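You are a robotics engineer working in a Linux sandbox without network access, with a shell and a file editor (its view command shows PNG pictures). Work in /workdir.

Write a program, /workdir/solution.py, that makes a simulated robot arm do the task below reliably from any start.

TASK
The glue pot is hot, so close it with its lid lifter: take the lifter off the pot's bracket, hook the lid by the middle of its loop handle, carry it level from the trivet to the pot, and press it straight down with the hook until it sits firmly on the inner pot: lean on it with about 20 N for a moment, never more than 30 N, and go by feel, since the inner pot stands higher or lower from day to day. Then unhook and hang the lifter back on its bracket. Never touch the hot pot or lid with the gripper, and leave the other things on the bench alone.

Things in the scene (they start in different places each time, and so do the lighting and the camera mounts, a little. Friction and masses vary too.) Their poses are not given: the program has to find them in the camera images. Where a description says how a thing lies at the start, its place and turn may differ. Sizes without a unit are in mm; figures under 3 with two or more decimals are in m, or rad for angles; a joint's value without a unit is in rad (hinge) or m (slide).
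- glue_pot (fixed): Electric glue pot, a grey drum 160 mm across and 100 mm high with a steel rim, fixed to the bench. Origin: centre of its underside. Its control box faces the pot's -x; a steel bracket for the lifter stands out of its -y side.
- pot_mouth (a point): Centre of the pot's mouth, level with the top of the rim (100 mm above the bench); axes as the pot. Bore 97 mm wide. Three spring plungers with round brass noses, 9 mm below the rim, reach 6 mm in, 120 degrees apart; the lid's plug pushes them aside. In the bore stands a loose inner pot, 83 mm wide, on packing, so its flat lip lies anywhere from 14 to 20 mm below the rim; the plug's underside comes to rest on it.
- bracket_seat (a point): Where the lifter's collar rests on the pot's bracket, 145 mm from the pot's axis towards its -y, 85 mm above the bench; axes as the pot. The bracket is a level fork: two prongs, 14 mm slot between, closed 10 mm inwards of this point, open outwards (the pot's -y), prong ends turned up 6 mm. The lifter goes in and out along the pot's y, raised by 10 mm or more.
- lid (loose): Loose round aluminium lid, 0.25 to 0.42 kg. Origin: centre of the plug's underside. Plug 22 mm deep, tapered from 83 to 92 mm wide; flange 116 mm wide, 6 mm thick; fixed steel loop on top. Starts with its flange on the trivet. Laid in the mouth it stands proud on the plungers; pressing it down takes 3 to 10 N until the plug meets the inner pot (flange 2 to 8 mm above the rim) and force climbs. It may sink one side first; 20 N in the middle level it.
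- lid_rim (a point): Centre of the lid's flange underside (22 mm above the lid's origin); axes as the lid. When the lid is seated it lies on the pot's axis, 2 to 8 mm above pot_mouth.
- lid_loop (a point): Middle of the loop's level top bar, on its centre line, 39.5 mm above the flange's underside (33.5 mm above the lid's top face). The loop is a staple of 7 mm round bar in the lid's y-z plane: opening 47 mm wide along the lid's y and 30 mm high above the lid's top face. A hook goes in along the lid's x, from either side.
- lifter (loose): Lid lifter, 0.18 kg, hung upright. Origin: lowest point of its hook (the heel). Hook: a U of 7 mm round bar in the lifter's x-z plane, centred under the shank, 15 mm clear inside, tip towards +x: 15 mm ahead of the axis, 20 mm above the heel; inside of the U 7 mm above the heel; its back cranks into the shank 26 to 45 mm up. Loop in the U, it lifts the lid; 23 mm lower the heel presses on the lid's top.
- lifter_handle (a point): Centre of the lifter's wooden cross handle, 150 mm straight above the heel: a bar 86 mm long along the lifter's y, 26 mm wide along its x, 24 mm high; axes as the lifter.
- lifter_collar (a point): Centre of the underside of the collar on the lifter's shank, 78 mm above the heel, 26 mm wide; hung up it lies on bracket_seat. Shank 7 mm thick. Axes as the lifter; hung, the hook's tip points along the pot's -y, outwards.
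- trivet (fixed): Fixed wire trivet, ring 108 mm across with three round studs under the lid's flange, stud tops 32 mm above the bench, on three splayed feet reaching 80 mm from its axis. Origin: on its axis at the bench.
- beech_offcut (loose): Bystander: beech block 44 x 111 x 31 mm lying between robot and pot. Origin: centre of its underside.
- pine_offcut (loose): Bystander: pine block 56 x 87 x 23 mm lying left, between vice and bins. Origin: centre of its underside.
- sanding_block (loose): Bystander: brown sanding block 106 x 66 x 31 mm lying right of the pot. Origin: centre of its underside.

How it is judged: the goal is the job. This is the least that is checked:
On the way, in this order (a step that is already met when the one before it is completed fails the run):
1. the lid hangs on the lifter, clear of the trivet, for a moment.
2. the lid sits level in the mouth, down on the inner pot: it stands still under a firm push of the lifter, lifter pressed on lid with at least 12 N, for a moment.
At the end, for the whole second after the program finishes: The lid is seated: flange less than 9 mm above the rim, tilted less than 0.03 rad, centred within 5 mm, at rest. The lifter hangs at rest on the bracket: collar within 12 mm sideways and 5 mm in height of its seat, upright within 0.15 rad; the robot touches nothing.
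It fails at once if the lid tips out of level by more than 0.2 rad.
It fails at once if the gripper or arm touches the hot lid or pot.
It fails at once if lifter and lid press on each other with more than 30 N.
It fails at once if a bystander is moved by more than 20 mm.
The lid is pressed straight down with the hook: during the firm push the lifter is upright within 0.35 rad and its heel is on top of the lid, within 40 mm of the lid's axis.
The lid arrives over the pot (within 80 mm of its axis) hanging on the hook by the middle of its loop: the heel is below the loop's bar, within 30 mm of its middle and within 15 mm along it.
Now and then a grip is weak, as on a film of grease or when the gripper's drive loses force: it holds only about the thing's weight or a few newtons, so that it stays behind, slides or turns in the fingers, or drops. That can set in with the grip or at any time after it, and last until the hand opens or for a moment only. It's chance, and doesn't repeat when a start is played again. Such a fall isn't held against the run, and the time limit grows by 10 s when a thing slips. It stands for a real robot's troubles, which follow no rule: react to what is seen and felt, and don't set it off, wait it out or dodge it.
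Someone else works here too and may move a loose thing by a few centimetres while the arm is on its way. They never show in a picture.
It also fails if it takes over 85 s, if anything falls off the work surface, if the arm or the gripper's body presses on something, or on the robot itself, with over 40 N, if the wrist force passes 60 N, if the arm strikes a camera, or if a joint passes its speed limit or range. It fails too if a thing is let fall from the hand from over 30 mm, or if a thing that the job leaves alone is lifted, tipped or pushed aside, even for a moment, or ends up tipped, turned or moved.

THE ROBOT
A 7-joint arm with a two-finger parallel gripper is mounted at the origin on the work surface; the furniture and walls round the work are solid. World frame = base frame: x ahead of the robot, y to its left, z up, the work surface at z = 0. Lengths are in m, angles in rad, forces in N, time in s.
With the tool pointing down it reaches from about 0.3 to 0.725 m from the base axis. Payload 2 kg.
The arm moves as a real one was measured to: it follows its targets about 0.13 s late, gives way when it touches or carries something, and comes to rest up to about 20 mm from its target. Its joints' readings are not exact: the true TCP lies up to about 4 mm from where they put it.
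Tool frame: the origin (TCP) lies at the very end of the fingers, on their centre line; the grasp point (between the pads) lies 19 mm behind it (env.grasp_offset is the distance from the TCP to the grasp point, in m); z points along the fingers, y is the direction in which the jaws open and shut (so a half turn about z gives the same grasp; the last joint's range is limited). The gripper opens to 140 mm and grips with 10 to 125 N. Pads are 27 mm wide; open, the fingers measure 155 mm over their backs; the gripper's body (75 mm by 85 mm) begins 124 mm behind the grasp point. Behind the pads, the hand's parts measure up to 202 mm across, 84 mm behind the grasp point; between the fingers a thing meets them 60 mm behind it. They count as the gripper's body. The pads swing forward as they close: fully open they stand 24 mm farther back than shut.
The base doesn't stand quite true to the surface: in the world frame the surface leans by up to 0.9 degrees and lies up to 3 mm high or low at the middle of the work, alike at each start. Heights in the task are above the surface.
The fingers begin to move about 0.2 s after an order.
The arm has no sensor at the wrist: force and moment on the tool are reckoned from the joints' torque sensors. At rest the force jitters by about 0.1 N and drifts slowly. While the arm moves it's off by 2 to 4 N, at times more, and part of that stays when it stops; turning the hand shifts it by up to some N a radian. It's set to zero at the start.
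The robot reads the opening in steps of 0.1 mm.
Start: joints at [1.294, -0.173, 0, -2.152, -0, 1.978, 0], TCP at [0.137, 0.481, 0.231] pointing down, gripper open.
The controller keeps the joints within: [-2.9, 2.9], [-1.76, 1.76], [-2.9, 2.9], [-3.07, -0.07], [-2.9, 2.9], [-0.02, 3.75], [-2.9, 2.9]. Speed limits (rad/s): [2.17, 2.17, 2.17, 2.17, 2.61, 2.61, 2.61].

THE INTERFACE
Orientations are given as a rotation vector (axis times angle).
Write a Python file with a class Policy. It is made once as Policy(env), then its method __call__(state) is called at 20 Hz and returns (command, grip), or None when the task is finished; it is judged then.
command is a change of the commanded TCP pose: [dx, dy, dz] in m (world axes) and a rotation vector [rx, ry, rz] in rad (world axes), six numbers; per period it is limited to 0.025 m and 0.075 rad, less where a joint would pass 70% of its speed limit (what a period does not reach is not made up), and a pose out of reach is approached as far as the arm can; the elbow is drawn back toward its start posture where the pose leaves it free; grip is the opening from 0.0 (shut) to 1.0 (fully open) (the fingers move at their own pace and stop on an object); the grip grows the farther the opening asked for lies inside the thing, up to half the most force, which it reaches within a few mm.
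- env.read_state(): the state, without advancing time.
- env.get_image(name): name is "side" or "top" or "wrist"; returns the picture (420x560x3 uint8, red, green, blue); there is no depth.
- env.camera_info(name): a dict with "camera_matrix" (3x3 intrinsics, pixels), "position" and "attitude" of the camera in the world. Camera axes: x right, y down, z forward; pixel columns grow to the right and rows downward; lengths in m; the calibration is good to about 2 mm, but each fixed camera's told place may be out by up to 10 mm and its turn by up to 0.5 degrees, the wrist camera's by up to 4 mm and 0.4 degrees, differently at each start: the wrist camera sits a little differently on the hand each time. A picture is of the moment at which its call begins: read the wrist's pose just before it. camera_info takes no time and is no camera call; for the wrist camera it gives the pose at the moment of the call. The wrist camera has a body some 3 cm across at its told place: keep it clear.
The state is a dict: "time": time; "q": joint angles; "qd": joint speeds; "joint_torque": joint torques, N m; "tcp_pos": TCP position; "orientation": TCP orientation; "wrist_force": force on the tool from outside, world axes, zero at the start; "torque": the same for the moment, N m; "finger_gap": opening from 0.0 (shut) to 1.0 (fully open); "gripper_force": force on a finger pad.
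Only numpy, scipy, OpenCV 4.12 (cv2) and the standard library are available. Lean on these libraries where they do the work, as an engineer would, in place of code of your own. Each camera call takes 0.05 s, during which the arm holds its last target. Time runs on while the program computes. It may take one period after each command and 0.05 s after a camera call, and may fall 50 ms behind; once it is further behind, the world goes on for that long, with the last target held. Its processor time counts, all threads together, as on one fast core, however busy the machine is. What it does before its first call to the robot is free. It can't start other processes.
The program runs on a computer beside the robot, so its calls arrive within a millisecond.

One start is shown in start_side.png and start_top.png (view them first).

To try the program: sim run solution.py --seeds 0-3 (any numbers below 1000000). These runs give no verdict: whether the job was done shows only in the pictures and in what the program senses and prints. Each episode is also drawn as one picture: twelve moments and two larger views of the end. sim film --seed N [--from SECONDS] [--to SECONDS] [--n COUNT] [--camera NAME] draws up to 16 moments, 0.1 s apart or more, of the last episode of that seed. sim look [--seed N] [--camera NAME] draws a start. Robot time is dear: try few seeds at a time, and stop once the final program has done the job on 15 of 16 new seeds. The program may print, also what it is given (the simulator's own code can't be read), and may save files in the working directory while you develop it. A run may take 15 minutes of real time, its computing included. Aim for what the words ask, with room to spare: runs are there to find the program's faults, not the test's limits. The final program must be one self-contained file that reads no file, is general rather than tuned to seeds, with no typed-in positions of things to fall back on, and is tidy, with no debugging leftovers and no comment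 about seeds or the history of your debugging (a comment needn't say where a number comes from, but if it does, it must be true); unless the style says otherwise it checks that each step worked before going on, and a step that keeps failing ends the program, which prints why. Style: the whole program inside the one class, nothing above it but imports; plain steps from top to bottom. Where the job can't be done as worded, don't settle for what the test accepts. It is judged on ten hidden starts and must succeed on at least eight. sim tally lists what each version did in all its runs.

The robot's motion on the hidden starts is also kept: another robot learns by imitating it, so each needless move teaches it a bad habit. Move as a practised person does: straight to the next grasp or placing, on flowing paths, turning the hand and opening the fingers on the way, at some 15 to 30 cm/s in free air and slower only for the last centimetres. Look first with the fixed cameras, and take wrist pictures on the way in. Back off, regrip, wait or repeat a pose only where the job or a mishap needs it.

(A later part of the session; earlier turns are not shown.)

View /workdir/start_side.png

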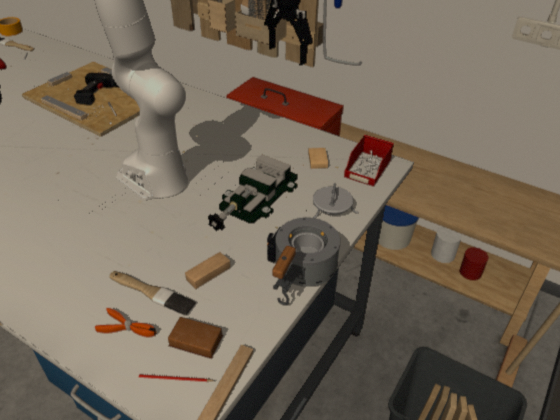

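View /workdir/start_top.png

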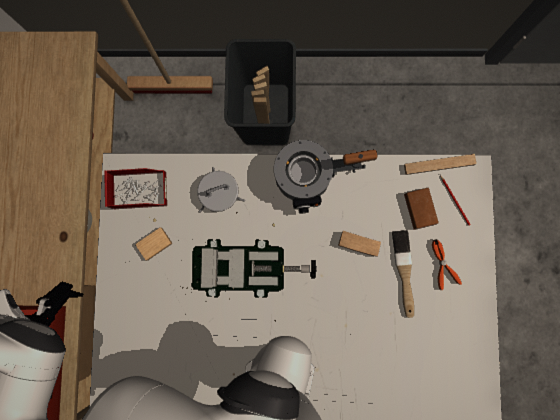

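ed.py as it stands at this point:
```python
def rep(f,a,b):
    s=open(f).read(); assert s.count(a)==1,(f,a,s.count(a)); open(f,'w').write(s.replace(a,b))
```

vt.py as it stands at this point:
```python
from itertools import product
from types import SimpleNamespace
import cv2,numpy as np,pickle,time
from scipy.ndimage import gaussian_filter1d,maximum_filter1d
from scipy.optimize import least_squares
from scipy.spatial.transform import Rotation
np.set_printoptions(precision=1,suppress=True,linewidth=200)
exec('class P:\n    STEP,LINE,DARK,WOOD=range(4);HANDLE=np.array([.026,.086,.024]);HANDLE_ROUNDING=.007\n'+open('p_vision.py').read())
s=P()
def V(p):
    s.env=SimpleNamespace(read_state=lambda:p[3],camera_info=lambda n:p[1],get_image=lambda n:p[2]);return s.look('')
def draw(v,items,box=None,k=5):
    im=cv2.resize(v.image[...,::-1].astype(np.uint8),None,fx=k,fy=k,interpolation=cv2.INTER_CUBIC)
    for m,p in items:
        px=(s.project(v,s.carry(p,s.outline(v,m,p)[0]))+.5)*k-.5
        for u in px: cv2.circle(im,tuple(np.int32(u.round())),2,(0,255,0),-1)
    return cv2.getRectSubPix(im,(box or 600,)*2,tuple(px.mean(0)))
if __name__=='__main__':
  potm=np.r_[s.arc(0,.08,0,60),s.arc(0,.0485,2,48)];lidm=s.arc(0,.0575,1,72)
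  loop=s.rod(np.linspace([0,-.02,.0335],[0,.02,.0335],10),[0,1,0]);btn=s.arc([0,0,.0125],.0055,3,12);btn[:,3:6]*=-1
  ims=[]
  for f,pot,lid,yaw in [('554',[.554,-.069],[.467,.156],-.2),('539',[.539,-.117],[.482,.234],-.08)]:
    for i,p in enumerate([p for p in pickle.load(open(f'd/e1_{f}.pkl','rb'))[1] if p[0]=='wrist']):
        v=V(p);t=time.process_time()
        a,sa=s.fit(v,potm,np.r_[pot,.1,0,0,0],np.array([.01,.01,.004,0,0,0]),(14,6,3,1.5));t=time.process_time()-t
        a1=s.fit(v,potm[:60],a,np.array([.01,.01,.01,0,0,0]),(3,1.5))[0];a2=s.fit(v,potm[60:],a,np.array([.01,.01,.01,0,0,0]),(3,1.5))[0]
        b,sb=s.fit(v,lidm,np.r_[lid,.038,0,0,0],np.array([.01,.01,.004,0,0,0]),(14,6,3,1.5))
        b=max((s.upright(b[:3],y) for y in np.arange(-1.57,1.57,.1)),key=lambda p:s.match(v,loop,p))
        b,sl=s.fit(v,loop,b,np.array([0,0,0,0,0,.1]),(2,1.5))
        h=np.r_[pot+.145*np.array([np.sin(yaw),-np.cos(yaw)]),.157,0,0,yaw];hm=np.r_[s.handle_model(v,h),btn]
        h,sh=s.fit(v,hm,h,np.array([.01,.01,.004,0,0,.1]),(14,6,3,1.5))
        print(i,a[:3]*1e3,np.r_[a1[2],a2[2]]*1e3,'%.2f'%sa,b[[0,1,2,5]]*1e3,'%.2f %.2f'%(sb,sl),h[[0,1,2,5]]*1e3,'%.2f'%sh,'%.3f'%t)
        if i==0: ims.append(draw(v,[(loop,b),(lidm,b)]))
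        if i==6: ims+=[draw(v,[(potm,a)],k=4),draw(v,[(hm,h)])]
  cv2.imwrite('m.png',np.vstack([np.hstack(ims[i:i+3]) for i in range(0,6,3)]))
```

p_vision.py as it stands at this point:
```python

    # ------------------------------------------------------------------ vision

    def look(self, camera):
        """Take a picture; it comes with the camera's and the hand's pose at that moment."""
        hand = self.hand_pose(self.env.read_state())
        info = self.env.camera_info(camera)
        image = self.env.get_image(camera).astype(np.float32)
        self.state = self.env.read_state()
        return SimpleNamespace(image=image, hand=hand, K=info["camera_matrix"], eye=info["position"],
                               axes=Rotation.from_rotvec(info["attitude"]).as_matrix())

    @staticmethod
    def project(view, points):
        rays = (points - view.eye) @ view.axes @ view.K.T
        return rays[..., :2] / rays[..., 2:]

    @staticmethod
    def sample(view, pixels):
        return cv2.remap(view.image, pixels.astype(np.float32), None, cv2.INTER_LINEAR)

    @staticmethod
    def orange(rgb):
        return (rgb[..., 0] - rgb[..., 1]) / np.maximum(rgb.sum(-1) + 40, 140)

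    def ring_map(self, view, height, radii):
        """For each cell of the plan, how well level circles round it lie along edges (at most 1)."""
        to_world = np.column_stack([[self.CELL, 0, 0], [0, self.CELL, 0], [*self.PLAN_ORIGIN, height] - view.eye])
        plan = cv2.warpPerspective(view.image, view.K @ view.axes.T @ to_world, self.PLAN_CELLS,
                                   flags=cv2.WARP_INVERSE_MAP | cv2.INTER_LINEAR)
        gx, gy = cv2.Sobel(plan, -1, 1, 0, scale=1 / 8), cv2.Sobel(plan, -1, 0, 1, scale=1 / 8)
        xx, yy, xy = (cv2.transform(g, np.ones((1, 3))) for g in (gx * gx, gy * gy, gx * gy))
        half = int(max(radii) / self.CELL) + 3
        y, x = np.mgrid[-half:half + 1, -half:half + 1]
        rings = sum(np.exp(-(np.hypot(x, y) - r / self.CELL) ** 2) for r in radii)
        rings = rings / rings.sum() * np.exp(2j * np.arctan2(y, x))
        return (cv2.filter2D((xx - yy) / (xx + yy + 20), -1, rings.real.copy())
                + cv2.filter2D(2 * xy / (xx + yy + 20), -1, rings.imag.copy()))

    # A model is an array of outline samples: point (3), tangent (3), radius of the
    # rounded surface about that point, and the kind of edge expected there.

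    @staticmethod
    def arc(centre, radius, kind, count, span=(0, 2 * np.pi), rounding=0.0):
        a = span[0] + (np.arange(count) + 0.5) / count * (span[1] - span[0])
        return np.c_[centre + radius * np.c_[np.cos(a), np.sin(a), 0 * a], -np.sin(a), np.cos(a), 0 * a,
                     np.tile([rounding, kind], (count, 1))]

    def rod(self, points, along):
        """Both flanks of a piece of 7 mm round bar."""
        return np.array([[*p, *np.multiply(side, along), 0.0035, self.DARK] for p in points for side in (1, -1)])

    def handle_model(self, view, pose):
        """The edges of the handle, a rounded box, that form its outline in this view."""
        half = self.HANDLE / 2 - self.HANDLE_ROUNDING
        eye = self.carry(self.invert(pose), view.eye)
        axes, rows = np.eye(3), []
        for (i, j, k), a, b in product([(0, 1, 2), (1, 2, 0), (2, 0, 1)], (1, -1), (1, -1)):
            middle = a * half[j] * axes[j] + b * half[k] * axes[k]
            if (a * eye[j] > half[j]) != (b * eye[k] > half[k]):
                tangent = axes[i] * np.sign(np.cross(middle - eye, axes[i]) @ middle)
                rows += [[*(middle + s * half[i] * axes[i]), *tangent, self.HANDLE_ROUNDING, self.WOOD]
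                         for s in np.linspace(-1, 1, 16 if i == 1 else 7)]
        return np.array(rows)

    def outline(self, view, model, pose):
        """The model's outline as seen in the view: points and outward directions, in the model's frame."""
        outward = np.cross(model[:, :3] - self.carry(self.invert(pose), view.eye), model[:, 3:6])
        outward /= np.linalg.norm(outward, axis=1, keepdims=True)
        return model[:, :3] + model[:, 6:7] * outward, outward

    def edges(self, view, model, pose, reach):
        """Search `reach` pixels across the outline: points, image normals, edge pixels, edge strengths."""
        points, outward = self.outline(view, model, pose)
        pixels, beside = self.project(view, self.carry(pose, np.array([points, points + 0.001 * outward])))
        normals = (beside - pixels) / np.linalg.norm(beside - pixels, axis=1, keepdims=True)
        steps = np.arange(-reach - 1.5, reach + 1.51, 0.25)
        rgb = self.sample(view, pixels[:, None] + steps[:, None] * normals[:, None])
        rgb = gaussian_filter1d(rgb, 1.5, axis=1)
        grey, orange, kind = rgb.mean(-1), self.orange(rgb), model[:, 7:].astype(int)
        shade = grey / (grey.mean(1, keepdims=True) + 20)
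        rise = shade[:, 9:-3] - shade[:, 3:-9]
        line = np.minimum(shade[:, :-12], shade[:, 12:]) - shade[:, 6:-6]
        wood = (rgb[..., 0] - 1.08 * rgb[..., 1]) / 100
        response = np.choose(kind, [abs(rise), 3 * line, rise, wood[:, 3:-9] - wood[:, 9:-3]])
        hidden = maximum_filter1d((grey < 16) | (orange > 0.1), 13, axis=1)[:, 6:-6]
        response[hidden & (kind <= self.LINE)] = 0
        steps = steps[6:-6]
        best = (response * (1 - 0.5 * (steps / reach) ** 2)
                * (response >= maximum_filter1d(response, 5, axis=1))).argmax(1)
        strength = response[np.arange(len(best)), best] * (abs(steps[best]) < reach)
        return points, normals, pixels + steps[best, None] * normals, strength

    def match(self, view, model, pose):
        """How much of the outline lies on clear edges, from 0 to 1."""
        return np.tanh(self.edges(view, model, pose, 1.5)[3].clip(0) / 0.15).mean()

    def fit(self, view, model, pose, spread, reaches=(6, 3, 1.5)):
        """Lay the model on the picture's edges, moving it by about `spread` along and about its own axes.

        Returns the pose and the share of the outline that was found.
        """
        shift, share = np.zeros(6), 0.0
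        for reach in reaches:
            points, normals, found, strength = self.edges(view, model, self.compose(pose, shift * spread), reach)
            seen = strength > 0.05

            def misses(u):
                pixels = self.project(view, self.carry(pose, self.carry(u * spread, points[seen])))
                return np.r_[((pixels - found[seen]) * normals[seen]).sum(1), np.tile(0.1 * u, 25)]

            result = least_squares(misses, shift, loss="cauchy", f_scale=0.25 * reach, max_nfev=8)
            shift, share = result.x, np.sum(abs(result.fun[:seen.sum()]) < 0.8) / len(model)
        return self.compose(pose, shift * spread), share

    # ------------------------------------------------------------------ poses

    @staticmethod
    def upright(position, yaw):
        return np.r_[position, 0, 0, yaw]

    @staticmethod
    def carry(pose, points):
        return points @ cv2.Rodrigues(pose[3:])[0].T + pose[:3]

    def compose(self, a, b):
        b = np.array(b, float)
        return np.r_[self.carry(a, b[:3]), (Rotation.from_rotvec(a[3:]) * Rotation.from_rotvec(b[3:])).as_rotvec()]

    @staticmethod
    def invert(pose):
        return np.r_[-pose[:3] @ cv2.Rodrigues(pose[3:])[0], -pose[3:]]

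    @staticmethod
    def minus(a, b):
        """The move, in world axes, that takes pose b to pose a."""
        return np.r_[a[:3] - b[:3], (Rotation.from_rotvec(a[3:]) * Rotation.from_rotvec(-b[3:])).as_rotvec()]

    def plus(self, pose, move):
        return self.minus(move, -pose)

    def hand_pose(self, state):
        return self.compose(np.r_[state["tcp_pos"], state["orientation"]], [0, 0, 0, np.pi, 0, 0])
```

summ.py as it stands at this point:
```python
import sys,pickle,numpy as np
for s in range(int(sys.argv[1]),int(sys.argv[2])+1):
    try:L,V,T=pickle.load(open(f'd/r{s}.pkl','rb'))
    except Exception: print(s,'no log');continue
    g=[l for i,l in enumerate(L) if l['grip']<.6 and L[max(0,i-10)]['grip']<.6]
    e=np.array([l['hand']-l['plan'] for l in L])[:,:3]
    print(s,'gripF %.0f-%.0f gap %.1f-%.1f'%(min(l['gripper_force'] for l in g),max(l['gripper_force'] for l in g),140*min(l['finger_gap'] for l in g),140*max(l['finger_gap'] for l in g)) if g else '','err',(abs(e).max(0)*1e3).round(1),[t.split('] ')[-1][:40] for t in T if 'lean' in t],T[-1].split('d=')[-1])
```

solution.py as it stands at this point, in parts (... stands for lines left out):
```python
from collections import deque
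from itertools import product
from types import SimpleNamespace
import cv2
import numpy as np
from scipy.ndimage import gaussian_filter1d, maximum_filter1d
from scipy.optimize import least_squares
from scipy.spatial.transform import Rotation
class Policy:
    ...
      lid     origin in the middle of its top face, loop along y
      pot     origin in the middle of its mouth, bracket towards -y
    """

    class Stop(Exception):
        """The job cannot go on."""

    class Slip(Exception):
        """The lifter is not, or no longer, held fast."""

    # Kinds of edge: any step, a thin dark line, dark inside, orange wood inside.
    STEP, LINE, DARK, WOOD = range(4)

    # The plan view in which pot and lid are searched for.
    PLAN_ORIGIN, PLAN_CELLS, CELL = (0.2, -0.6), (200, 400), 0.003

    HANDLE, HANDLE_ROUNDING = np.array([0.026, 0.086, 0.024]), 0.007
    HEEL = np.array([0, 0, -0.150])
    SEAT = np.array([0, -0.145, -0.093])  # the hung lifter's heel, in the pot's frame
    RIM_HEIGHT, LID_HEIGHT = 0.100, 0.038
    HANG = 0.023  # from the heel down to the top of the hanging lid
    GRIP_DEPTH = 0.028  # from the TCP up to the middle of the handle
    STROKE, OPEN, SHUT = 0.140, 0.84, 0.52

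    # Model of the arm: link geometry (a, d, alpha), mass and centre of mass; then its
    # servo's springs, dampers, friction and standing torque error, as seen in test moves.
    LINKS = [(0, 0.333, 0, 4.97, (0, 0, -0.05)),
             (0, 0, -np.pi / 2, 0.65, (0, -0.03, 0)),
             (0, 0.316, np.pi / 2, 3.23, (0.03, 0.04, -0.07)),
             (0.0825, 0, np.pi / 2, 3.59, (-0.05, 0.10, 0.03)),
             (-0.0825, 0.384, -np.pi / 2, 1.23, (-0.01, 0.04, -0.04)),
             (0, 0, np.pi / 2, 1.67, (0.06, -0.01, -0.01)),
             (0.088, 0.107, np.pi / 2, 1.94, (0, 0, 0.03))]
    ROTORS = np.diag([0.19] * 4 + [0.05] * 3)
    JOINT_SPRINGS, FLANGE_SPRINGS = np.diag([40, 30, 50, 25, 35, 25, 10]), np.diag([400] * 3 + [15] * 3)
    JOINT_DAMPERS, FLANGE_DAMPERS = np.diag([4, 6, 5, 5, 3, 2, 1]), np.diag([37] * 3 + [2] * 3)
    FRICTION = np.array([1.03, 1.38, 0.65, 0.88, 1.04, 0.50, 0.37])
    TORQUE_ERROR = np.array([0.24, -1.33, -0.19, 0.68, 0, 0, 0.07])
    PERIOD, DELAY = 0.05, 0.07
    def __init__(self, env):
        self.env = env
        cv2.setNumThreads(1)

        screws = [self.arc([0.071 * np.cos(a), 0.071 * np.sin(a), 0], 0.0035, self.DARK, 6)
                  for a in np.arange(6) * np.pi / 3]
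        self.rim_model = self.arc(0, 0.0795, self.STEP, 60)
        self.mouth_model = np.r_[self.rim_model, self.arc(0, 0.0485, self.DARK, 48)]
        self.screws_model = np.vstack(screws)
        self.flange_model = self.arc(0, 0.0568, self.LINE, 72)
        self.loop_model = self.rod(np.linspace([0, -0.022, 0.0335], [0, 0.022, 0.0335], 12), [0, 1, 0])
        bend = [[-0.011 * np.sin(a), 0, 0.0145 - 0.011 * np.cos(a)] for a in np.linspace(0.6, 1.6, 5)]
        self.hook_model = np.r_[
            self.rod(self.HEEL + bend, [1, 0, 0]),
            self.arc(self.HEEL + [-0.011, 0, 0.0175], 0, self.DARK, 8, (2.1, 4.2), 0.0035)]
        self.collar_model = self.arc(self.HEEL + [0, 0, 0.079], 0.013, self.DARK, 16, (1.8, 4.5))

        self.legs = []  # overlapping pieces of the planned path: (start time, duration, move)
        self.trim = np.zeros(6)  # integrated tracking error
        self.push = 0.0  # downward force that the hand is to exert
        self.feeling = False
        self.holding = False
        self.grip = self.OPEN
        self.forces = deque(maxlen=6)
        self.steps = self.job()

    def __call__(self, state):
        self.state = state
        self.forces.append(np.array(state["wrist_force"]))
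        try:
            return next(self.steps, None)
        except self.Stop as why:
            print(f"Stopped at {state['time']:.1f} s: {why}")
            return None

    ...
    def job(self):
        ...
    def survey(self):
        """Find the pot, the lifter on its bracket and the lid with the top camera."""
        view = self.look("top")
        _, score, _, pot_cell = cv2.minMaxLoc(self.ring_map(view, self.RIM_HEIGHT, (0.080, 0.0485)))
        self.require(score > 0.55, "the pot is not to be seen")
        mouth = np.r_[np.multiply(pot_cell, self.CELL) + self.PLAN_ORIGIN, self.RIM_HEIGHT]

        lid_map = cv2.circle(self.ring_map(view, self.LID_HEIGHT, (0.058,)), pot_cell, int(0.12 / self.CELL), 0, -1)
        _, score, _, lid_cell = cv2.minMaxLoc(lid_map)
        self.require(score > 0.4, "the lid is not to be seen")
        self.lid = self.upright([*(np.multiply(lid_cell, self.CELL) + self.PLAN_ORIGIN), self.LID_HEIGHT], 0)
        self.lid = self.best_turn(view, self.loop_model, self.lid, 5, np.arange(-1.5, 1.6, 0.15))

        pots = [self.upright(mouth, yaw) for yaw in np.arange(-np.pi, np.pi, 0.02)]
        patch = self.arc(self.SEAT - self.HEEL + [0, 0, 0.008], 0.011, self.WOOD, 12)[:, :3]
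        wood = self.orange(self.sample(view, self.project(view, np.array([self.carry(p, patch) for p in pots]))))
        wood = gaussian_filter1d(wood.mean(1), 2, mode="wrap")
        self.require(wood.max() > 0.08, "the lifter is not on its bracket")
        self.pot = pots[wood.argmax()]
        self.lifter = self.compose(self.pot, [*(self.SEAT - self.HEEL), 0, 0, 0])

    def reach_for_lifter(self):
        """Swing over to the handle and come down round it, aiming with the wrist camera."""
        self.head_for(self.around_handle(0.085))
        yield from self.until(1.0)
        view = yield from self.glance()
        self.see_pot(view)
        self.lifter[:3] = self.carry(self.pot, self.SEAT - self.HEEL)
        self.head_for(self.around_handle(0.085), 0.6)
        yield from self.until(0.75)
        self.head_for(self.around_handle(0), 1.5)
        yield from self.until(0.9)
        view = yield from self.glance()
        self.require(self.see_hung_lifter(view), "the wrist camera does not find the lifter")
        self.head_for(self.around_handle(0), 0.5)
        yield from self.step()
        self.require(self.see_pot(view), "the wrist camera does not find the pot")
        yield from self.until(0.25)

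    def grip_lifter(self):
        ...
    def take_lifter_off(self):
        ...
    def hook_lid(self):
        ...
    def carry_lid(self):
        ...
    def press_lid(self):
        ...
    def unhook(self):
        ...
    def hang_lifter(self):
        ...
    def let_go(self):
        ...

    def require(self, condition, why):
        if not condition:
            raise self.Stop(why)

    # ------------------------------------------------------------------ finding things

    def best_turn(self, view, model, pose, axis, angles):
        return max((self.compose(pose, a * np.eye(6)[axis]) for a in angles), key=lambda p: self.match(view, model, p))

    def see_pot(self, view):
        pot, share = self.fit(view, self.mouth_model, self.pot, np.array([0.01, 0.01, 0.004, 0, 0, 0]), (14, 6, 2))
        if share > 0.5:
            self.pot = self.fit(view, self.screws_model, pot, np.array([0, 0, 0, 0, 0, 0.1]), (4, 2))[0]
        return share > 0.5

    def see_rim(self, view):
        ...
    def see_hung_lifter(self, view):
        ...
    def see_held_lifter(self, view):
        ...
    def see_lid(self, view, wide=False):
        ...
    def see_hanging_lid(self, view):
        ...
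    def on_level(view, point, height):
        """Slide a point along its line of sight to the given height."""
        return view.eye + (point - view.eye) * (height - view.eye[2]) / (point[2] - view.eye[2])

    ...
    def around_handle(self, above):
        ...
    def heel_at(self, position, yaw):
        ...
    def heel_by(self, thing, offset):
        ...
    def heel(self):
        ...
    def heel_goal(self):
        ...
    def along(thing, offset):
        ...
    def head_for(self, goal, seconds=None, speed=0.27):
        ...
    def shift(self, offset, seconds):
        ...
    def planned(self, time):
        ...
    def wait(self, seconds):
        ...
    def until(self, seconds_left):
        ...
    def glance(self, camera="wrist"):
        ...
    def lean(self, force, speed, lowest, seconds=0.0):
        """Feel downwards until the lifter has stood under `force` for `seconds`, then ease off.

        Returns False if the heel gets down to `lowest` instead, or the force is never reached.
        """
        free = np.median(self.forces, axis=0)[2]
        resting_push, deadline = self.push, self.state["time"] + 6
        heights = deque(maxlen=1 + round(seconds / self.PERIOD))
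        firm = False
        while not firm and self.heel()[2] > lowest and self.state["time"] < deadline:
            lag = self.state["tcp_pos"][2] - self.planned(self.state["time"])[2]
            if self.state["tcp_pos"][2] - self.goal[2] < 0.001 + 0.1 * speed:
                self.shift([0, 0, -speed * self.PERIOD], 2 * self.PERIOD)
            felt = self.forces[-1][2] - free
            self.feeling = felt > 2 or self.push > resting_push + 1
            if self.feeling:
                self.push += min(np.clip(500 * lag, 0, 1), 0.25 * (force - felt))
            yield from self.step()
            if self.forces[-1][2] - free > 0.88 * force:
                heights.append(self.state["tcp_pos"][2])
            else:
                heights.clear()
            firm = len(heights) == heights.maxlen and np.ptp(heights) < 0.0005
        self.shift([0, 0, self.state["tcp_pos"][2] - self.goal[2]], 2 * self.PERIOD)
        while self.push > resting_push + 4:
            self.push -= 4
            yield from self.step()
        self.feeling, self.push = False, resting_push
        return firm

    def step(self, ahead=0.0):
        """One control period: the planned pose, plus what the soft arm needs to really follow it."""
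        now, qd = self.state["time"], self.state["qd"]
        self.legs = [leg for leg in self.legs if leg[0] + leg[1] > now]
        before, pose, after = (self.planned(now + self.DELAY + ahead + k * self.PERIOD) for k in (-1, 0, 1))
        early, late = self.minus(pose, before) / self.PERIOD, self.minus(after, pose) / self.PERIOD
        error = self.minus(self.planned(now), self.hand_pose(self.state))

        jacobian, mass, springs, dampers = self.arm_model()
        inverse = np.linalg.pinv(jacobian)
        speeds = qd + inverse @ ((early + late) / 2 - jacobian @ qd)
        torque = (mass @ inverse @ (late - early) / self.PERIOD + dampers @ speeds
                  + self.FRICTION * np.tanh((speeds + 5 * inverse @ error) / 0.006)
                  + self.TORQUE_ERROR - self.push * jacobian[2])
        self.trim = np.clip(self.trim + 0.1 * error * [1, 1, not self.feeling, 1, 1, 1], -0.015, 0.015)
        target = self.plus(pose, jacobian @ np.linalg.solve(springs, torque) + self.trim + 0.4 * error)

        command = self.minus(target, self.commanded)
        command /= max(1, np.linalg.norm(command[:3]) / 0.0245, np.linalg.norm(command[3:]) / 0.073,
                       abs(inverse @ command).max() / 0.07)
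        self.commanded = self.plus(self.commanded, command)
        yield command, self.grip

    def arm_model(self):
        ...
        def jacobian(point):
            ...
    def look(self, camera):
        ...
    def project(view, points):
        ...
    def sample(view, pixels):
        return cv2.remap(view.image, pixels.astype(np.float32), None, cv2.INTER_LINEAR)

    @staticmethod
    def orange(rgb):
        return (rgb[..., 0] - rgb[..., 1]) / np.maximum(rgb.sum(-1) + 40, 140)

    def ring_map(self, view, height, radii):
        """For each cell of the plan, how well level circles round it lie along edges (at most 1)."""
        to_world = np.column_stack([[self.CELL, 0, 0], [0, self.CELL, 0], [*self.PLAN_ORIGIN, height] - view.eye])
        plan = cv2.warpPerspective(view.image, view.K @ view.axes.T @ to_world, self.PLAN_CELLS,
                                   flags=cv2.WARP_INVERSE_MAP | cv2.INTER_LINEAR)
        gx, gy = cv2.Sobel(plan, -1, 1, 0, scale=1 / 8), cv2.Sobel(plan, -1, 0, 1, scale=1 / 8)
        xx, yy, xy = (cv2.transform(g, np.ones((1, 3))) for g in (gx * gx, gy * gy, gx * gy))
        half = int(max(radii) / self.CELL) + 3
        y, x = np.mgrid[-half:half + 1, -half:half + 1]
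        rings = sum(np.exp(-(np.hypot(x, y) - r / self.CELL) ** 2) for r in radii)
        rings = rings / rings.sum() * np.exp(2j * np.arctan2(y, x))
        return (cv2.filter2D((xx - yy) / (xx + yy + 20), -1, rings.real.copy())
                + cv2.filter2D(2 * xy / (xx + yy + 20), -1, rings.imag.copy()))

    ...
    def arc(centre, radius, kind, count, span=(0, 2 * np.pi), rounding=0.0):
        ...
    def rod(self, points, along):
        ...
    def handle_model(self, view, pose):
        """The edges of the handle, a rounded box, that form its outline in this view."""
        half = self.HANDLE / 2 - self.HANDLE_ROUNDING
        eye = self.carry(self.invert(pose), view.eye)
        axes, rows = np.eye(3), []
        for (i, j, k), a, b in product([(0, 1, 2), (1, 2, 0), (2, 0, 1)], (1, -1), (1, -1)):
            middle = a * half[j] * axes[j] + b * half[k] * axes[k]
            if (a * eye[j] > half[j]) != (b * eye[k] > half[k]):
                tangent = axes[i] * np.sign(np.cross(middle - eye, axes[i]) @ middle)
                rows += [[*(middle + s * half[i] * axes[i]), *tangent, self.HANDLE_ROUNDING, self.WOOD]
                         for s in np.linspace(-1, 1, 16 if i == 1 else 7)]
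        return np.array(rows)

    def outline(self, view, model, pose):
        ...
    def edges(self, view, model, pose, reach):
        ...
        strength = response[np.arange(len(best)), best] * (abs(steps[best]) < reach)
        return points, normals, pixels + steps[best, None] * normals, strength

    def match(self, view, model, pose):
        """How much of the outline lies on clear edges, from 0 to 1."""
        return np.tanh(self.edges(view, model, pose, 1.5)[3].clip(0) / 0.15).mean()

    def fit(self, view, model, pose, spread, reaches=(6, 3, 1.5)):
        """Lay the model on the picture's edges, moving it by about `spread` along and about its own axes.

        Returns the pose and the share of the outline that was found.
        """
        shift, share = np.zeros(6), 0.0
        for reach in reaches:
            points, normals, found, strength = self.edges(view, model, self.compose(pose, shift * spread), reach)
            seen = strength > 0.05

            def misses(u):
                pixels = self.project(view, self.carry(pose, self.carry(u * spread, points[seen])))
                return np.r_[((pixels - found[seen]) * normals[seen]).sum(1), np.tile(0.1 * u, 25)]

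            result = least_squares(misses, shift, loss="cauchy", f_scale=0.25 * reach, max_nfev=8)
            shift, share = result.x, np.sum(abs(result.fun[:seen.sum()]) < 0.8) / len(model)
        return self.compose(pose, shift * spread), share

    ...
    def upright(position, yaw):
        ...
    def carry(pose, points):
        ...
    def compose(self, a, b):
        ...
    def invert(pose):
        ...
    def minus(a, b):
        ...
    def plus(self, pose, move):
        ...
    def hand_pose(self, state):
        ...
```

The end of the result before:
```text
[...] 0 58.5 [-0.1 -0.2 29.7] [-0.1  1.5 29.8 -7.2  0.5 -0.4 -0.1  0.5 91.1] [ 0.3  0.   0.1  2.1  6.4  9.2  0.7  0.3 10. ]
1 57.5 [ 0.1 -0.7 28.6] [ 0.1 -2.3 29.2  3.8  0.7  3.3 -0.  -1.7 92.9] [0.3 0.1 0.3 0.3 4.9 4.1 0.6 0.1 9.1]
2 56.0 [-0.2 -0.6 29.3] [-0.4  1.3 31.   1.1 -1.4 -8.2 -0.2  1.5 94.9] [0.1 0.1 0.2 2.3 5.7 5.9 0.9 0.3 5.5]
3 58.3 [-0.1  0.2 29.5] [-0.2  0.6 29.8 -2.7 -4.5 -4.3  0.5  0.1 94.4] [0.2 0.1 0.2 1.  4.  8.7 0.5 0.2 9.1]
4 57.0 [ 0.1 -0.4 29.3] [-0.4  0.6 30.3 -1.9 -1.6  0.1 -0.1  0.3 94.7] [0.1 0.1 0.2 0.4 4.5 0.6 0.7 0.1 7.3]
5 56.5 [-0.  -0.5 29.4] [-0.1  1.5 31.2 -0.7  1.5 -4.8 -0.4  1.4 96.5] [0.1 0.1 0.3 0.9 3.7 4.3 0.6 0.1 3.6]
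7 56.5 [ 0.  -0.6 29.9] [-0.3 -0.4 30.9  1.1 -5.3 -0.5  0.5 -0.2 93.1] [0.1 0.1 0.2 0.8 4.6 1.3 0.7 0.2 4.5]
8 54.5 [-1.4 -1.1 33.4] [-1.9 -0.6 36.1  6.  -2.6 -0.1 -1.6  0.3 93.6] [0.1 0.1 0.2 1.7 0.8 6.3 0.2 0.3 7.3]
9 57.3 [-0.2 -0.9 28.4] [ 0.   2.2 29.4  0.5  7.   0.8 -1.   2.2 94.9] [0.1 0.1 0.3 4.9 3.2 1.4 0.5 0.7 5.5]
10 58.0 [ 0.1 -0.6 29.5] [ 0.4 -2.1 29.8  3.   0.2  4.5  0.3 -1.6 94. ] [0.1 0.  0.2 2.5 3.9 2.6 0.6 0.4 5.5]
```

```bash
cd /workdir; cat > p_job.py <<'E'

    # ------------------------------------------------------------------ the job

    def job(self):
        self.goal = self.commanded = self.hand_pose(self.state)
        self.survey()
        closed = False
        for _ in range(self.TRIES):
            try:
                yield from self.reach_for_lifter()
                yield from self.take_lifter()
                if not closed:
                    yield from self.hook_loop()
                    if not self.lid_on_pot and (yield from self.lift_lid()):
                        yield from self.carry_lid()
                    closed = self.lid_on_pot and (yield from self.press_lid())
                    yield from self.unhook()
                yield from self.hang_lifter()
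                hung = yield from self.let_go()
                if closed and hung:
                    print("Done: the lid is pressed home and the lifter hangs on its bracket.")
                    return
            except self.Dropped:
                self.note("the lifter has fallen out of the hand")
                yield from self.draw_back()
        raise self.Stop("the lifter will not hang on its seat" if closed else "the lid could not be pressed home")

    def survey(self):
        """Find the pot, the lid and the lifter on its bracket with the top camera."""
        view = self.look("top")
        mouth, score = self.find_rings(view, self.RIM_HEIGHT, (0.080, 0.0485))
        self.require(score > 0.55, "the pot is not to be seen")

        centre, score = self.find_rings(view, self.LID_HEIGHT, (0.058,), mouth, (0.12, 0.6))
        self.require(score > 0.4, "the lid is not to be seen")
        self.lid, _ = self.fit(view, self.arc(0, 0.058, self.STEP, 72), self.upright(centre, 0),
                               [0.01, 0.01, 0, 0, 0, 0], (3, 1.5))
        self.see_loop(view, any_turn=True)

        # Wood within the handle's footprint and none around it gives the bracket's side and the lifter's turn.
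        inside = list(product((-0.007, 0.007), np.linspace(-0.034, 0.034, 6), [0.008]))
        around = list(product((-0.022, 0.022), np.linspace(-0.034, 0.034, 6), [0.008]))
        pots = [self.upright(mouth, yaw) for yaw in np.arange(-np.pi, np.pi, 0.02)]
        hangs = [self.upright(self.SEAT - self.HEEL, turn) for turn in np.arange(-0.7, 2.3, 0.1)]
        points = np.vstack([self.carry(hang, np.array(inside + around)) for hang in hangs])
        wood = self.orange(self.sample(view, self.project(view, np.array([self.carry(p, points) for p in pots]))))
        wood = wood.reshape(len(pots), len(hangs), 2, -1).mean(-1) @ [1, -0.5]
        self.require(wood.max() > 0.07, "the lifter is not on its bracket")
        pot, hang = np.unravel_index(wood.argmax(), wood.shape)
        self.pot, self.lifter = pots[pot], self.compose(pots[pot], hangs[hang])

    def reach_for_lifter(self):
        """Swing over to the handle and come down round it, aiming with the wrist camera."""
        self.head_for(self.around_handle(0.09))
        yield from self.until(1.0)
        view = yield from self.glance()
        if self.seat is None and self.see_pot(view):
            self.lifter[:3] = self.carry(self.pot, self.SEAT - self.HEEL)
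            self.head_for(self.around_handle(0.09), 0.6)
        yield from self.until(0.75)
        self.head_for(self.around_handle(0), 1.6)
        yield from self.until(1.15)
        view = yield from self.glance()
        self.require(self.see_hung_lifter(view), "the lifter is not on its bracket")
        self.head_for(self.around_handle(0), 0.45)
        yield from self.step()
        self.require(self.seat is not None or self.see_pot(view), "the wrist camera does not find the pot")
        yield from self.until(0.35)

    def take_lifter(self):
        """Grip the handle, raise the collar over the prong ends and draw the shank out of the fork."""
        for _ in range(self.TRIES):
            gripped_at = self.goal
            if (yield from self.grip_and_raise()):
                self.shift(self.along(self.pot, [0, -0.04, 0]), 0.7)
                yield from self.until(0.33)
                return
            self.note("the grip does not hold, gripping again")
            self.holding = False
            self.head_for(gripped_at, 0.5)
            yield from self.until(0.2)
            self.grip, self.push = self.OPEN, 0.0
            yield from self.wait(0.4)
            view = yield from self.glance()
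            self.require(self.see_hung_lifter(view), "the lifter is not on its bracket")
            self.head_for(self.around_handle(0), 0.3)
        raise self.Stop("the gripper cannot hold the lifter")

    def grip_and_raise(self):
        """Returns whether the lifter comes up with the hand."""
        self.grip = self.SHUT
        yield from self.wait(0.5)
        view = yield from self.glance()
        self.held = np.r_[self.carry(self.invert(view.hand), self.lifter[:3]), 0, 0, 0]
        self.see_held_lifter(view, with_hook=False)
        if not self.gripping() or self.grip_is_weak():
            return False
        if self.seat is None:
            self.seat = np.r_[self.carry(self.pot, self.SEAT)[:2], self.heel()[2]]
        self.holding, self.slipped, self.push = True, False, -self.LIFTER_WEIGHT
        self.shift([0, 0, 0.022], 0.6)
        yield from self.until(0.35)
        view = yield from self.glance()
        return self.see_held_lifter(view, with_hook=False) < 0.002 and not self.grip_is_weak()

    def hook_loop(self):
        """Bring the hook down behind the loop, touch the lid with the heel and slide in under the bar."""
        clear = self.pot[2] + (0.07 if self.lid_on_pot else 0.028)
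        self.shift([0, 0, clear - self.heel_goal()[2]], 0.9)
        yield from self.until(0.55)
        self.head_for(self.heel_by(self.lid, [self.BEHIND, 0, clear - self.lid[2]]))
        yield from self.until(0.75)
        self.head_for(self.heel_by(self.lid, [self.BEHIND, 0, 0.048]), 1.0)
        yield from self.until(0.65)
        for seconds, left, first in ((1.1, 0.4, True), (0.35, 0.2, False)):
            view = yield from self.glance()
            self.require(self.see_lid(view, anew=first) or first, "the wrist camera does not find the lid")
            yield from self.step()
            self.check_hold(view)
            self.head_for(self.heel_by(self.lid, [self.BEHIND, 0, 0.008]), seconds)
            yield from self.until(left)

        if (yield from self.stand_on_lid()):
            view = yield from self.glance()
            self.require(self.see_lid(view), "the wrist camera does not find the lid")
        self.lid[:3] = self.on_level(view, self.lid[:3], self.heel()[2])
        self.head_for(self.heel_by(self.lid, [self.BEHIND, 0, self.SKIM]), 0.3)
        yield from self.until(0.25)
        self.head_for(self.heel_by(self.lid, [0.001, 0, self.SKIM]), 0.8)
        yield from self.until(0.25)

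    def lift_lid(self):
        """Take the lid's weight. Returns whether it hangs on a firmly held hook."""
        for _ in range(self.TRIES):
            unloaded = np.mean(self.forces)
            self.head_for(self.heel_by(self.lid, [0, 0, self.HANG + 0.02]), 1.3)
            yield from self.until(0.65)
            self.push -= self.LID_WEIGHT
            yield from self.until(0.4)
            view = yield from self.glance()
            self.check_hold(view)
            if not self.slipped and not self.grip_is_weak():
                if unloaded - np.mean(list(self.forces)[-3:]) > 1.5 or self.lid_has_risen(view):
                    return True
            self.note("the lid does not hang safely, setting it down")
            self.push += self.LID_WEIGHT
            self.head_for(self.heel_by(self.lid, [0, 0, 0.016]), 0.8)
            yield from self.until(0.3)
            self.head_for(self.heel_by(self.lid, [self.CRANK_ROOM, 0, 0.006]), 0.5)
            yield from self.until(0.1)
            if not (yield from self.stand_on_lid()):
                break
            self.head_for(self.heel_by(self.lid, [0.001, 0, self.SKIM]), 0.5)
            yield from self.until(0.1)
        return False

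    def carry_lid(self):
        """Carry the lid over the rim, gently so that it hangs level, and lower it into the mouth."""
        high = self.pot[2] + self.HANG + 0.05
        self.shift([0, 0, high - self.heel_goal()[2]], 1.2)
        yield from self.until(0.85)
        self.head_for(self.heel_at([*self.pot[:2], high], self.lifter[5]), speed=0.18)
        yield from self.wait(0.25)
        self.check_hold((yield from self.glance()))
        yield from self.until(0.4)
        view = yield from self.glance()
        self.check_hold(view)
        self.require(self.see_rim(view), "the pot's rim is not to be seen round the lid")
        self.head_for(self.heel_at([*self.pot[:2], high], self.lifter[5]), 0.35)
        self.shift([0, 0, -0.042], 1.2)
        yield from self.step()
        self.lid = self.hanging_lid(view)
        still_to_turn = self.lifter[5] - self.lid[5]
        self.see_loop(view)
        yield from self.until(0.35)

        self.lid = self.upright(self.pot[:3] + [0, 0, 0.014], self.lid[5] + still_to_turn)
        self.lid_on_pot = True
        self.head_for(self.heel_by(self.lid, [self.CRANK_ROOM, 0, 0.006]), 0.8)
        yield from self.until(0.6)
        self.push += self.LID_WEIGHT
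        yield from self.until(0.15)

    def press_lid(self):
        """Lean on the lid with 20 N. Returns whether it stood still under that, down on the inner pot."""
        top_if_flush = self.seat[2] - self.SEAT[2] + 0.006
        for _ in range(self.TRIES):
            firm = yield from self.lean(20, 0.015, top_if_flush - 0.005, seconds=0.7)
            view = yield from self.glance()
            self.slipped |= self.see_held_lifter(view) > 0.002
            self.lid[2] = self.heel()[2]
            self.see_loop(view)
            if firm and self.lid[2] < top_if_flush + 0.0115:
                if self.grip_is_weak():
                    yield from self.grip_afresh()
                return True
            self.note("the lid is not yet pressed home")
            if self.slipped or self.grip_is_weak():
                yield from self.grip_afresh()
            self.head_for(self.heel_by(self.lid, [self.CRANK_ROOM, 0, self.SKIM]), 0.4)
            yield from self.wait(0.6)
        return False

    def unhook(self):
        """Slide the hook back out of the loop and raise it over the bar."""
        self.shift([0, 0, self.lid[2] + self.SKIM - self.heel_goal()[2]], 0.35)
        yield from self.until(0.25)
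        self.head_for(self.heel_by(self.lid, [self.BEHIND + 0.003, 0, self.SKIM]), 0.65)
        yield from self.until(0.25)
        self.shift([0, 0, 0.04], 0.6)
        yield from self.until(0.45)

    def hang_lifter(self):
        """Slide the shank into the fork and lower the collar until it is felt on its seat."""
        outside = self.seat + self.along(self.pot, [0, -0.042, 0.021])
        self.head_for(self.heel_at([*outside[:2], self.heel_goal()[2]], self.lifter[5]))
        yield from self.until(0.8)
        self.check_hold((yield from self.glance()))
        self.head_for(self.heel_at(outside, self.lifter[5]), 1.2)
        yield from self.until(0.45)
        if self.check_hold((yield from self.glance())):
            yield from self.until(0.1)
        self.head_for(self.heel_at(self.seat + [0, 0, 0.016], self.lifter[5]), 0.9)
        yield from self.until(0.3)
        self.head_for(self.heel_at(self.seat + [0, 0, 0.004], self.lifter[5]), 0.5)
        yield from self.until(0.15)
        self.require(np.linalg.norm((self.heel() - self.seat)[:2]) < 0.006, "the shank does not go into the fork")
        if not (yield from self.lean(3, 0.02, self.seat[2] - 0.008)):
            self.see_held_lifter((yield from self.glance()), with_hook=False)
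            self.require(abs(self.heel()[2] - self.seat[2]) < 0.004, "the collar does not meet its seat")

    def let_go(self):
        """Open the hand and rise clear of the handle. Returns whether the lifter hangs on its seat."""
        self.holding, self.grip, self.push = False, self.OPEN, 0.0
        yield from self.wait(0.25)
        self.shift([0, 0, 0.07], 0.8)
        yield from self.until(0.05)
        view = yield from self.glance()
        return self.see_hung_lifter(view) and np.linalg.norm(self.lifter[:2] - self.seat[:2]) < 0.009

    # ------------------------------------------------------------------ checks and mishaps

    def require(self, condition, why):
        if not condition:
            raise self.Stop(why)

    def note(self, what):
        print(f"{self.state['time']:.1f} s: {what}")

    def gripping(self):
        return abs(self.state["finger_gap"] * self.STROKE - self.HANDLE[1]) < 0.007

    def grip_is_weak(self):
        return self.state["gripper_force"] < 40

    def check_hold(self, view):
        """If the lifter has moved in the fingers, bend the path so that the hook still goes where it should."""
        wanted = self.compose(self.goal, self.held)
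        moved = self.see_held_lifter(view) > 0.002
        if moved:
            self.note("the lifter has slipped in the fingers")
            self.slipped = True
            self.head_for(self.compose(wanted, self.invert(self.held)), 0.6)
        return moved

    def stand_on_lid(self):
        """Feel for the lid with the heel and renew a doubtful grip there. Returns whether it was renewed."""
        if not (yield from self.lean(3, 0.022, self.lid[2] - 0.014)):
            self.slipped |= self.see_held_lifter((yield from self.glance())) > 0.002
            self.require(self.slipped, "the heel does not meet the lid")
        doubtful = self.slipped or self.grip_is_weak()
        if doubtful:
            yield from self.grip_afresh()
        return doubtful

    def grip_afresh(self):
        """With the lifter standing on its heel, open and close before it can topple."""
        self.note("gripping afresh")
        self.holding, self.grip, self.push = False, self.AJAR, 0.0
        yield from self.wait(0.1)
        self.shift([0, 0, np.clip(self.held[2] - self.GRIP_DEPTH, -0.012, 0)], 0.25)
        yield from self.wait(0.05)
        self.grip = self.SHUT
        yield from self.wait(0.35)
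        view = yield from self.glance()
        if not self.gripping():
            raise self.Dropped
        self.see_held_lifter(view)
        self.holding, self.slipped, self.push = True, False, -self.LIFTER_WEIGHT
        self.shift([0, 0, self.state["tcp_pos"][2] - self.goal[2]], 0.2)

    def draw_back(self):
        """Open the empty hand and raise it above everything on the bench."""
        self.holding, self.feeling, self.grip, self.push = False, False, self.OPEN, 0.0
        now = self.state["time"]
        self.head_for(np.r_[self.planned(now + 0.5)[:2], max(self.goal[2], self.pot[2] + 0.13), self.goal[3:]])
        yield from self.until(0.3)

    # ------------------------------------------------------------------ finding things

    def see_pot(self, view):
        """The open pot's place from its rim and bore, and its turn from the screws in the rim."""
        pot, share = self.fit(view, self.mouth_model, self.pot, [0.01, 0.01, 0.004, 0, 0, 0], (16, 6, 2))
        if share > 0.6:
            pot = self.best_turn(view, self.screws_model, pot, "z", np.linspace(-0.16, 0.16, 9))
            self.pot, _ = self.fit(view, self.screws_model, pot, [0, 0, 0, 0, 0, 0.1], (3, 2))
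        return share > 0.6

    def see_rim(self, view):
        """The pot's axis from what shows of its rim round the lid."""
        self.pot, share = self.fit(view, self.rim_model, self.pot, [0.002, 0.002, 0, 0, 0, 0], (5, 3, 1.5))
        return share > 0.3

    def see_hung_lifter(self, view):
        for reaches in ((12, 5, 2), (40, 20, 8, 2)):
            lifter, share = self.fit(view, self.handle_model(view, self.lifter), self.lifter,
                                     [0.02, 0.02, 0.002, 0, 0, 0.2], reaches)
            if share > 0.55:
                self.lifter = lifter
                return True
        return False

    def see_held_lifter(self, view, with_hook=True):
        """Measure how the lifter sits in the hand. Returns how far it has moved since the last look."""
        before = lifter = self.compose(view.hand, self.held)
        for reaches in ((6, 2), (30, 12, 5, 2)):
            lifter, share = self.fit(view, self.handle_model(view, before), before,
                                     [0.01, 0.004, 0.01, 0, 0, 0.02], reaches)
            if share > 0.7:
                break
        if with_hook:
            if self.match(view, self.hook_model, lifter) < 0.8:
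                tilts = sorted(np.linspace(-0.3, 0.3, 25), key=abs)
                lifter = self.best_turn(view, self.hook_model, lifter, "y", tilts)
            lifter, share = self.fit(view, np.r_[self.handle_model(view, lifter), self.hook_model], lifter,
                                     [0.004, 0.004, 0.004, 0.02, 0.03, 0.02], (3, 2))
        self.require(share > 0.4 or not self.holding, "the lifter is not to be seen in the hand")
        self.held = self.compose(self.invert(view.hand), lifter)
        return np.linalg.norm(self.carry(lifter, self.HEEL / 3) - self.carry(before, self.HEEL / 3))

    def see_lid(self, view, anew=False):
        """Measure the resting lid; `anew` allows for its having been moved or turned."""
        if not self.lid_on_pot:
            lid = self.lid.copy()
            if anew:
                lid[:3], _ = self.find_rings(view, lid[2], (0.057,), lid, (0, 0.06))
            lid, share = self.fit(view, self.flange_model, lid, [0.01, 0.01, 0.003, 0, 0, 0], (6, 2))
            if share < 0.35:
                return not anew and self.see_lid(view, anew=True)
            self.lid = lid
        self.see_loop(view, any_turn=anew and not self.lid_on_pot)
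        return True

    def see_loop(self, view, any_turn=False):
        if any_turn:
            self.lid = self.best_turn(view, self.loop_model, self.lid, "z", np.linspace(-1.5, 1.5, 31))
        self.lid, _ = self.fit(view, self.loop_model, self.lid, [0.0002, 0.0002, 0, 0, 0, 0.1], (3, 1.5))

    def hanging_lid(self, view):
        """Where the lid is if it hangs on the hook."""
        lifter = self.compose(view.hand, self.held)
        return self.upright(self.carry(lifter, self.HEEL) - [0, 0, self.HANG], lifter[5])

    def lid_has_risen(self, view):
        model = np.r_[self.flange_model, self.loop_model]
        return self.match(view, model, self.hanging_lid(view)) > self.match(view, model, self.lid)

    @staticmethod
    def on_level(view, point, height):
        """Slide a point along its line of sight to the given height."""
        return view.eye + (point - view.eye) * (height - view.eye[2]) / (point[2] - view.eye[2])
E
python3 - <<'E'
from ed import rep
h='p_head.py'
rep(h,'''    class Slip(Exception):
        """The lifter is not, or no longer, held fast."""
''','''    class Dropped(Exception):
        """The lifter is no longer between the fingers."""

    TRIES = 3
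''')
rep(h,'''    GRIP_DEPTH = 0.028  # from the TCP up to the middle of the handle
    STROKE, OPEN, SHUT = 0.140, 0.84, 0.52
''','''    BEHIND = 0.026  # heel this far from the loop: the hook's tip clears the bar
    SKIM = 0.004  # heel this far above the lid: the hook's tip passes under the bar
    CRANK_ROOM = 0.005  # heel this far from the loop: the hook's back clears the bar when pressing
    GRIP_DEPTH = 0.031  # from the TCP up to the middle of the handle
    LIFTER_WEIGHT, LID_WEIGHT = 1.8, 3.2
    STROKE, OPEN, AJAR, SHUT = 0.140, 0.84, 0.72, 0.52
''')
rep(h,'''        self.loop_model = self.rod(np.linspace([0, -0.022, 0.0335], [0, 0.022, 0.0335], 12), [0, 1, 0])
''','''        self.loop_model = np.r_[
            self.rod(np.linspace([0, -0.024, 0.0335], [0, 0.024, 0.0335], 10), [0, 1, 0]),  # bar
            self.rod(product([0], (-0.027, 0.027), (0.008, 0.017, 0.026)), [0, 0, 1]),  # legs
            self.arc([0, 0.027, 0.031], 0, self.DARK, 4, (0.3, 2.84), 0.0035),  # corners
            self.arc([0, -0.027, 0.031], 0, self.DARK, 4, (3.44, 5.98), 0.0035),
            self.arc([0, 0.027, 0.001], 0.007, self.DARK, 10),  # feet
            self.arc([0, -0.027, 0.001], 0.007, self.DARK, 10)]
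''')
rep(h,'''[1, 0, 0]),
            self.arc(self.HEEL + [-0.011, 0, 0.0175], 0, self.DARK, 8, (2.1, 4.2), 0.0035)]
        self.collar_model = self.arc(self.HEEL + [0, 0, 0.079], 0.013, self.DARK, 16, (1.8, 4.5))

''','''[1, 0, 0]),  # front of the U
            self.arc(self.HEEL + [-0.011, 0, 0.0175], 0, self.DARK, 8, (2.1, 4.2), 0.0035),  # tip
            self.arc(self.HEEL + [0, 0, 0.079], 0.013, self.DARK, 16, (1.8, 4.5))]  # collar

        self.pot = self.lid = self.lifter = None  # poses in the world; the lifter's as it hangs
        self.seat = None  # the hung lifter's heel in the world
        self.held = None  # the lifter's pose in the hand
        self.lid_on_pot = self.holding = self.slipped = False

        self.state = self.goal = self.commanded = None
''')
rep(h,'''        self.feeling = False
        self.holding = False
''','''        self.feeling = False  # leaning on something, so lagging in height is no error
''')
rep(h,"deque(maxlen=6)","deque(maxlen=6)  # latest upward forces on the hand")
rep(h,'np.array(state["wrist_force"])','state["wrist_force"][2]')
rep(h,'''print(f"Stopped at {state['time']:.1f} s: {why}")''','''self.note(f"stopped, {why}")''')
v='p_vision.py'
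rep(v,'''    def ring_map(self, view, height, radii):
        """For each cell of the plan, how well level circles round it lie along edges (at most 1)."""
''','''    def find_rings(self, view, height, radii, near=(0, 0), distances=(0, 1)):
        """The centre, at `distances` from `near`, whose level circles lie best along edges, and a score up to 1."""
''')
rep(v,'''        return (cv2.filter2D((xx - yy) / (xx + yy + 20), -1, rings.real.copy())
                + cv2.filter2D(2 * xy / (xx + yy + 20), -1, rings.imag.copy()))
''','''        score = (cv2.filter2D((xx - yy) / (xx + yy + 20), -1, rings.real.copy())
                 + cv2.filter2D(2 * xy / (xx + yy + 20), -1, rings.imag.copy())).ravel()
        centres = np.indices(xx.shape).reshape(2, -1)[::-1].T * self.CELL + self.PLAN_ORIGIN
        away = np.hypot(*(centres - near[:2]).T)
        score[(away < distances[0]) | (away > distances[1])] = 0
        return np.r_[centres[score.argmax()], height], score.max()
''')
rep(v,'that form its outline in this view."""','that form its outline in this view, and the stud on top."""')
rep(v,"        return np.array(rows)\n","""        stud = self.arc([0, 0, 0.0125], 0.0055, self.WOOD, 16)
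        stud[:, 3:6] *= -1  # the wood lies outside this circle
        return np.r_[rows, stud]
""")
rep(v,"        wood = (rgb[..., 0] - 1.08 * rgb[..., 1]) / 100\n","""        wood = (rgb[..., 0] - 1.08 * rgb[..., 1]) / 100
        if reach > 3:
            wood = wood.clip(0, 0.2)  # a wide search must not catch on shadows across the wood
""")
rep(v,'''    def fit(self, view, model, pose, spread, reaches=(6, 3, 1.5)):''','''    def best_turn(self, view, model, pose, axis, angles):
        turns = Rotation.from_euler(axis, np.c_[angles]).as_rotvec()
        return max((self.compose(pose, [0, 0, 0, *turn]) for turn in turns), key=lambda p: self.match(view, model, p))

    def fit(self, view, model, pose, spread, reaches):''')
m='p_motion.py'
rep(m,"np.median(self.forces, axis=0)[2]","np.median(self.forces)")
rep(m,"felt = self.forces[-1][2] - free","felt = self.forces[-1] - free")
rep(m,"if self.forces[-1][2] - free >","if self.forces[-1] - free >")
rep(m,"felt > 2 or self.push > resting_push + 1","felt > 2 or (felt > 0.5 and lag > 0.0015) or self.push > resting_push + 1")
rep(m,'''self.hand_pose(self.state))

        jacobian''','''self.hand_pose(self.state))
        if self.holding and not self.gripping():
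            raise self.Dropped
        self.require(np.linalg.norm(error[:3]) < 0.018 and np.linalg.norm(self.state["wrist_force"]) < 35,
                     "the arm has run into something")

        jacobian''')
E
cat > summ.py <<'E'
import sys,pickle,numpy as np,re,cv2
ims=[]
for s in range(int(sys.argv[1]),int(sys.argv[2])+1):
    try:L,V,T=pickle.load(open(f'd/r{s}.pkl','rb'))
    except Exception: print(s,'no log');continue
    g=[l for i,l in enumerate(L) if all(k['grip']<.6 for k in L[max(0,i-10):i+1])]
    e=np.array([l['hand']-l['plan'] for l in L])[:,:3]
    z=[float(t.rstrip('] ').split()[-1]) for t in T if 'lean' in t]
    sh=lambda k:min([float(t.split()[-1]) for t in T if k in t],default=0)
    P=[l['wrist_force'][2] for l in L if 'press' in l['where']] or [0]
    print(s,'gripF %.0f'%min([l['gripper_force'] for l in g],default=0),'err',(abs(e).max(0)*1e3).round(1),'z',np.round(np.array(z)-z[-1],1) if z else '','press %.1f'%(max(P)-np.median(P[:4])),'share',[sh(k) for k in('see_pot n=108','see_hung','see_held_lifter n=11','see_lid','see_loop','see_rim')],'cpu %.3f'%max(l['cpu'] for l in L[1:]),T[-1].split('d=')[-1][:16])
    vs=V[5:7]+V[8:10]+V[-1:];vs+=[V[-1]]*(5-len(vs))
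    row=[cv2.resize(v.image[125:255,215:365,::-1],(300,260),interpolation=cv2.INTER_CUBIC) for v in vs[:4]]+[cv2.resize(vs[4].image[115:275,200:500,::-1],(488,260))]
    ims.append(cv2.putText(np.hstack(row),str(s),(5,20),0,.7,(0,0,255),2))
for i in range(0,len(ims),8): cv2.imwrite(f's{i//8}.png',np.vstack(ims[i:i+8]))
E
OMP_NUM_THREADS=1 python3 - <<'E'
import os,pickle,numpy as np,time
from types import SimpleNamespace as N
os.system('cat p_head.py p_job.py p_motion.py p_vision.py > solution.py')
import solution
for i in range(12):
    d=pickle.load(open(f'd/s{i}.pkl','rb'));p=solution.Policy(N(read_state=lambda:d['st'],camera_info=lambda n:d[n][0],get_image=lambda n:d[n][1]))
    t=time.time();p(d['st']);print(p.pot.round(3),p.lid.round(3),p.lifter[5].round(2),round(time.time()-t,3))
E
```

```text
[ 0.548 -0.123  0.1    0.     0.    -0.342] [ 0.541  0.222  0.038  0.     0.    -0.944] -0.24 0.085
[ 0.527 -0.042  0.1    0.     0.     0.318] [ 0.528  0.146  0.038  0.     0.    -0.021] 0.32 0.071
[ 0.569 -0.078  0.1    0.     0.     0.098] [0.521 0.223 0.038 0.    0.    0.412] 0.1 0.072
[ 0.458 -0.075  0.1    0.     0.     0.058] [0.551 0.134 0.038 0.    0.    0.726] 0.06 0.073
[ 0.554 -0.096  0.1    0.     0.    -0.302] [ 0.556  0.186  0.038  0.     0.    -0.207] -0.4 0.074
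[ 0.554 -0.069  0.1    0.     0.    -0.162] [ 0.468  0.158  0.038  0.     0.    -0.018] -0.26 0.075
[ 0.539 -0.117  0.1    0.     0.    -0.082] [0.485 0.235 0.038 0.    0.    0.745] -0.08 0.084
[ 0.551 -0.135  0.1    0.     0.    -0.182] [0.546 0.165 0.038 0.    0.    0.748] -0.18 0.071
[ 0.515 -0.141  0.1    0.     0.    -0.282] [0.479 0.111 0.038 0.    0.    0.802] -0.28 0.076
[ 0.572 -0.117  0.1    0.     0.     0.178] [ 0.518  0.206  0.038  0.     0.    -0.252] 0.28 0.078
[ 0.563 -0.126  0.1    0.     0.    -0.242] [0.466 0.148 0.038 0.    0.    0.09 ] -0.24 0.071
[ 0.494 -0.099  0.1    0.     0.    -0.302] [0.562 0.191 0.038 0.    0.    0.407] -0.4 0.071
```

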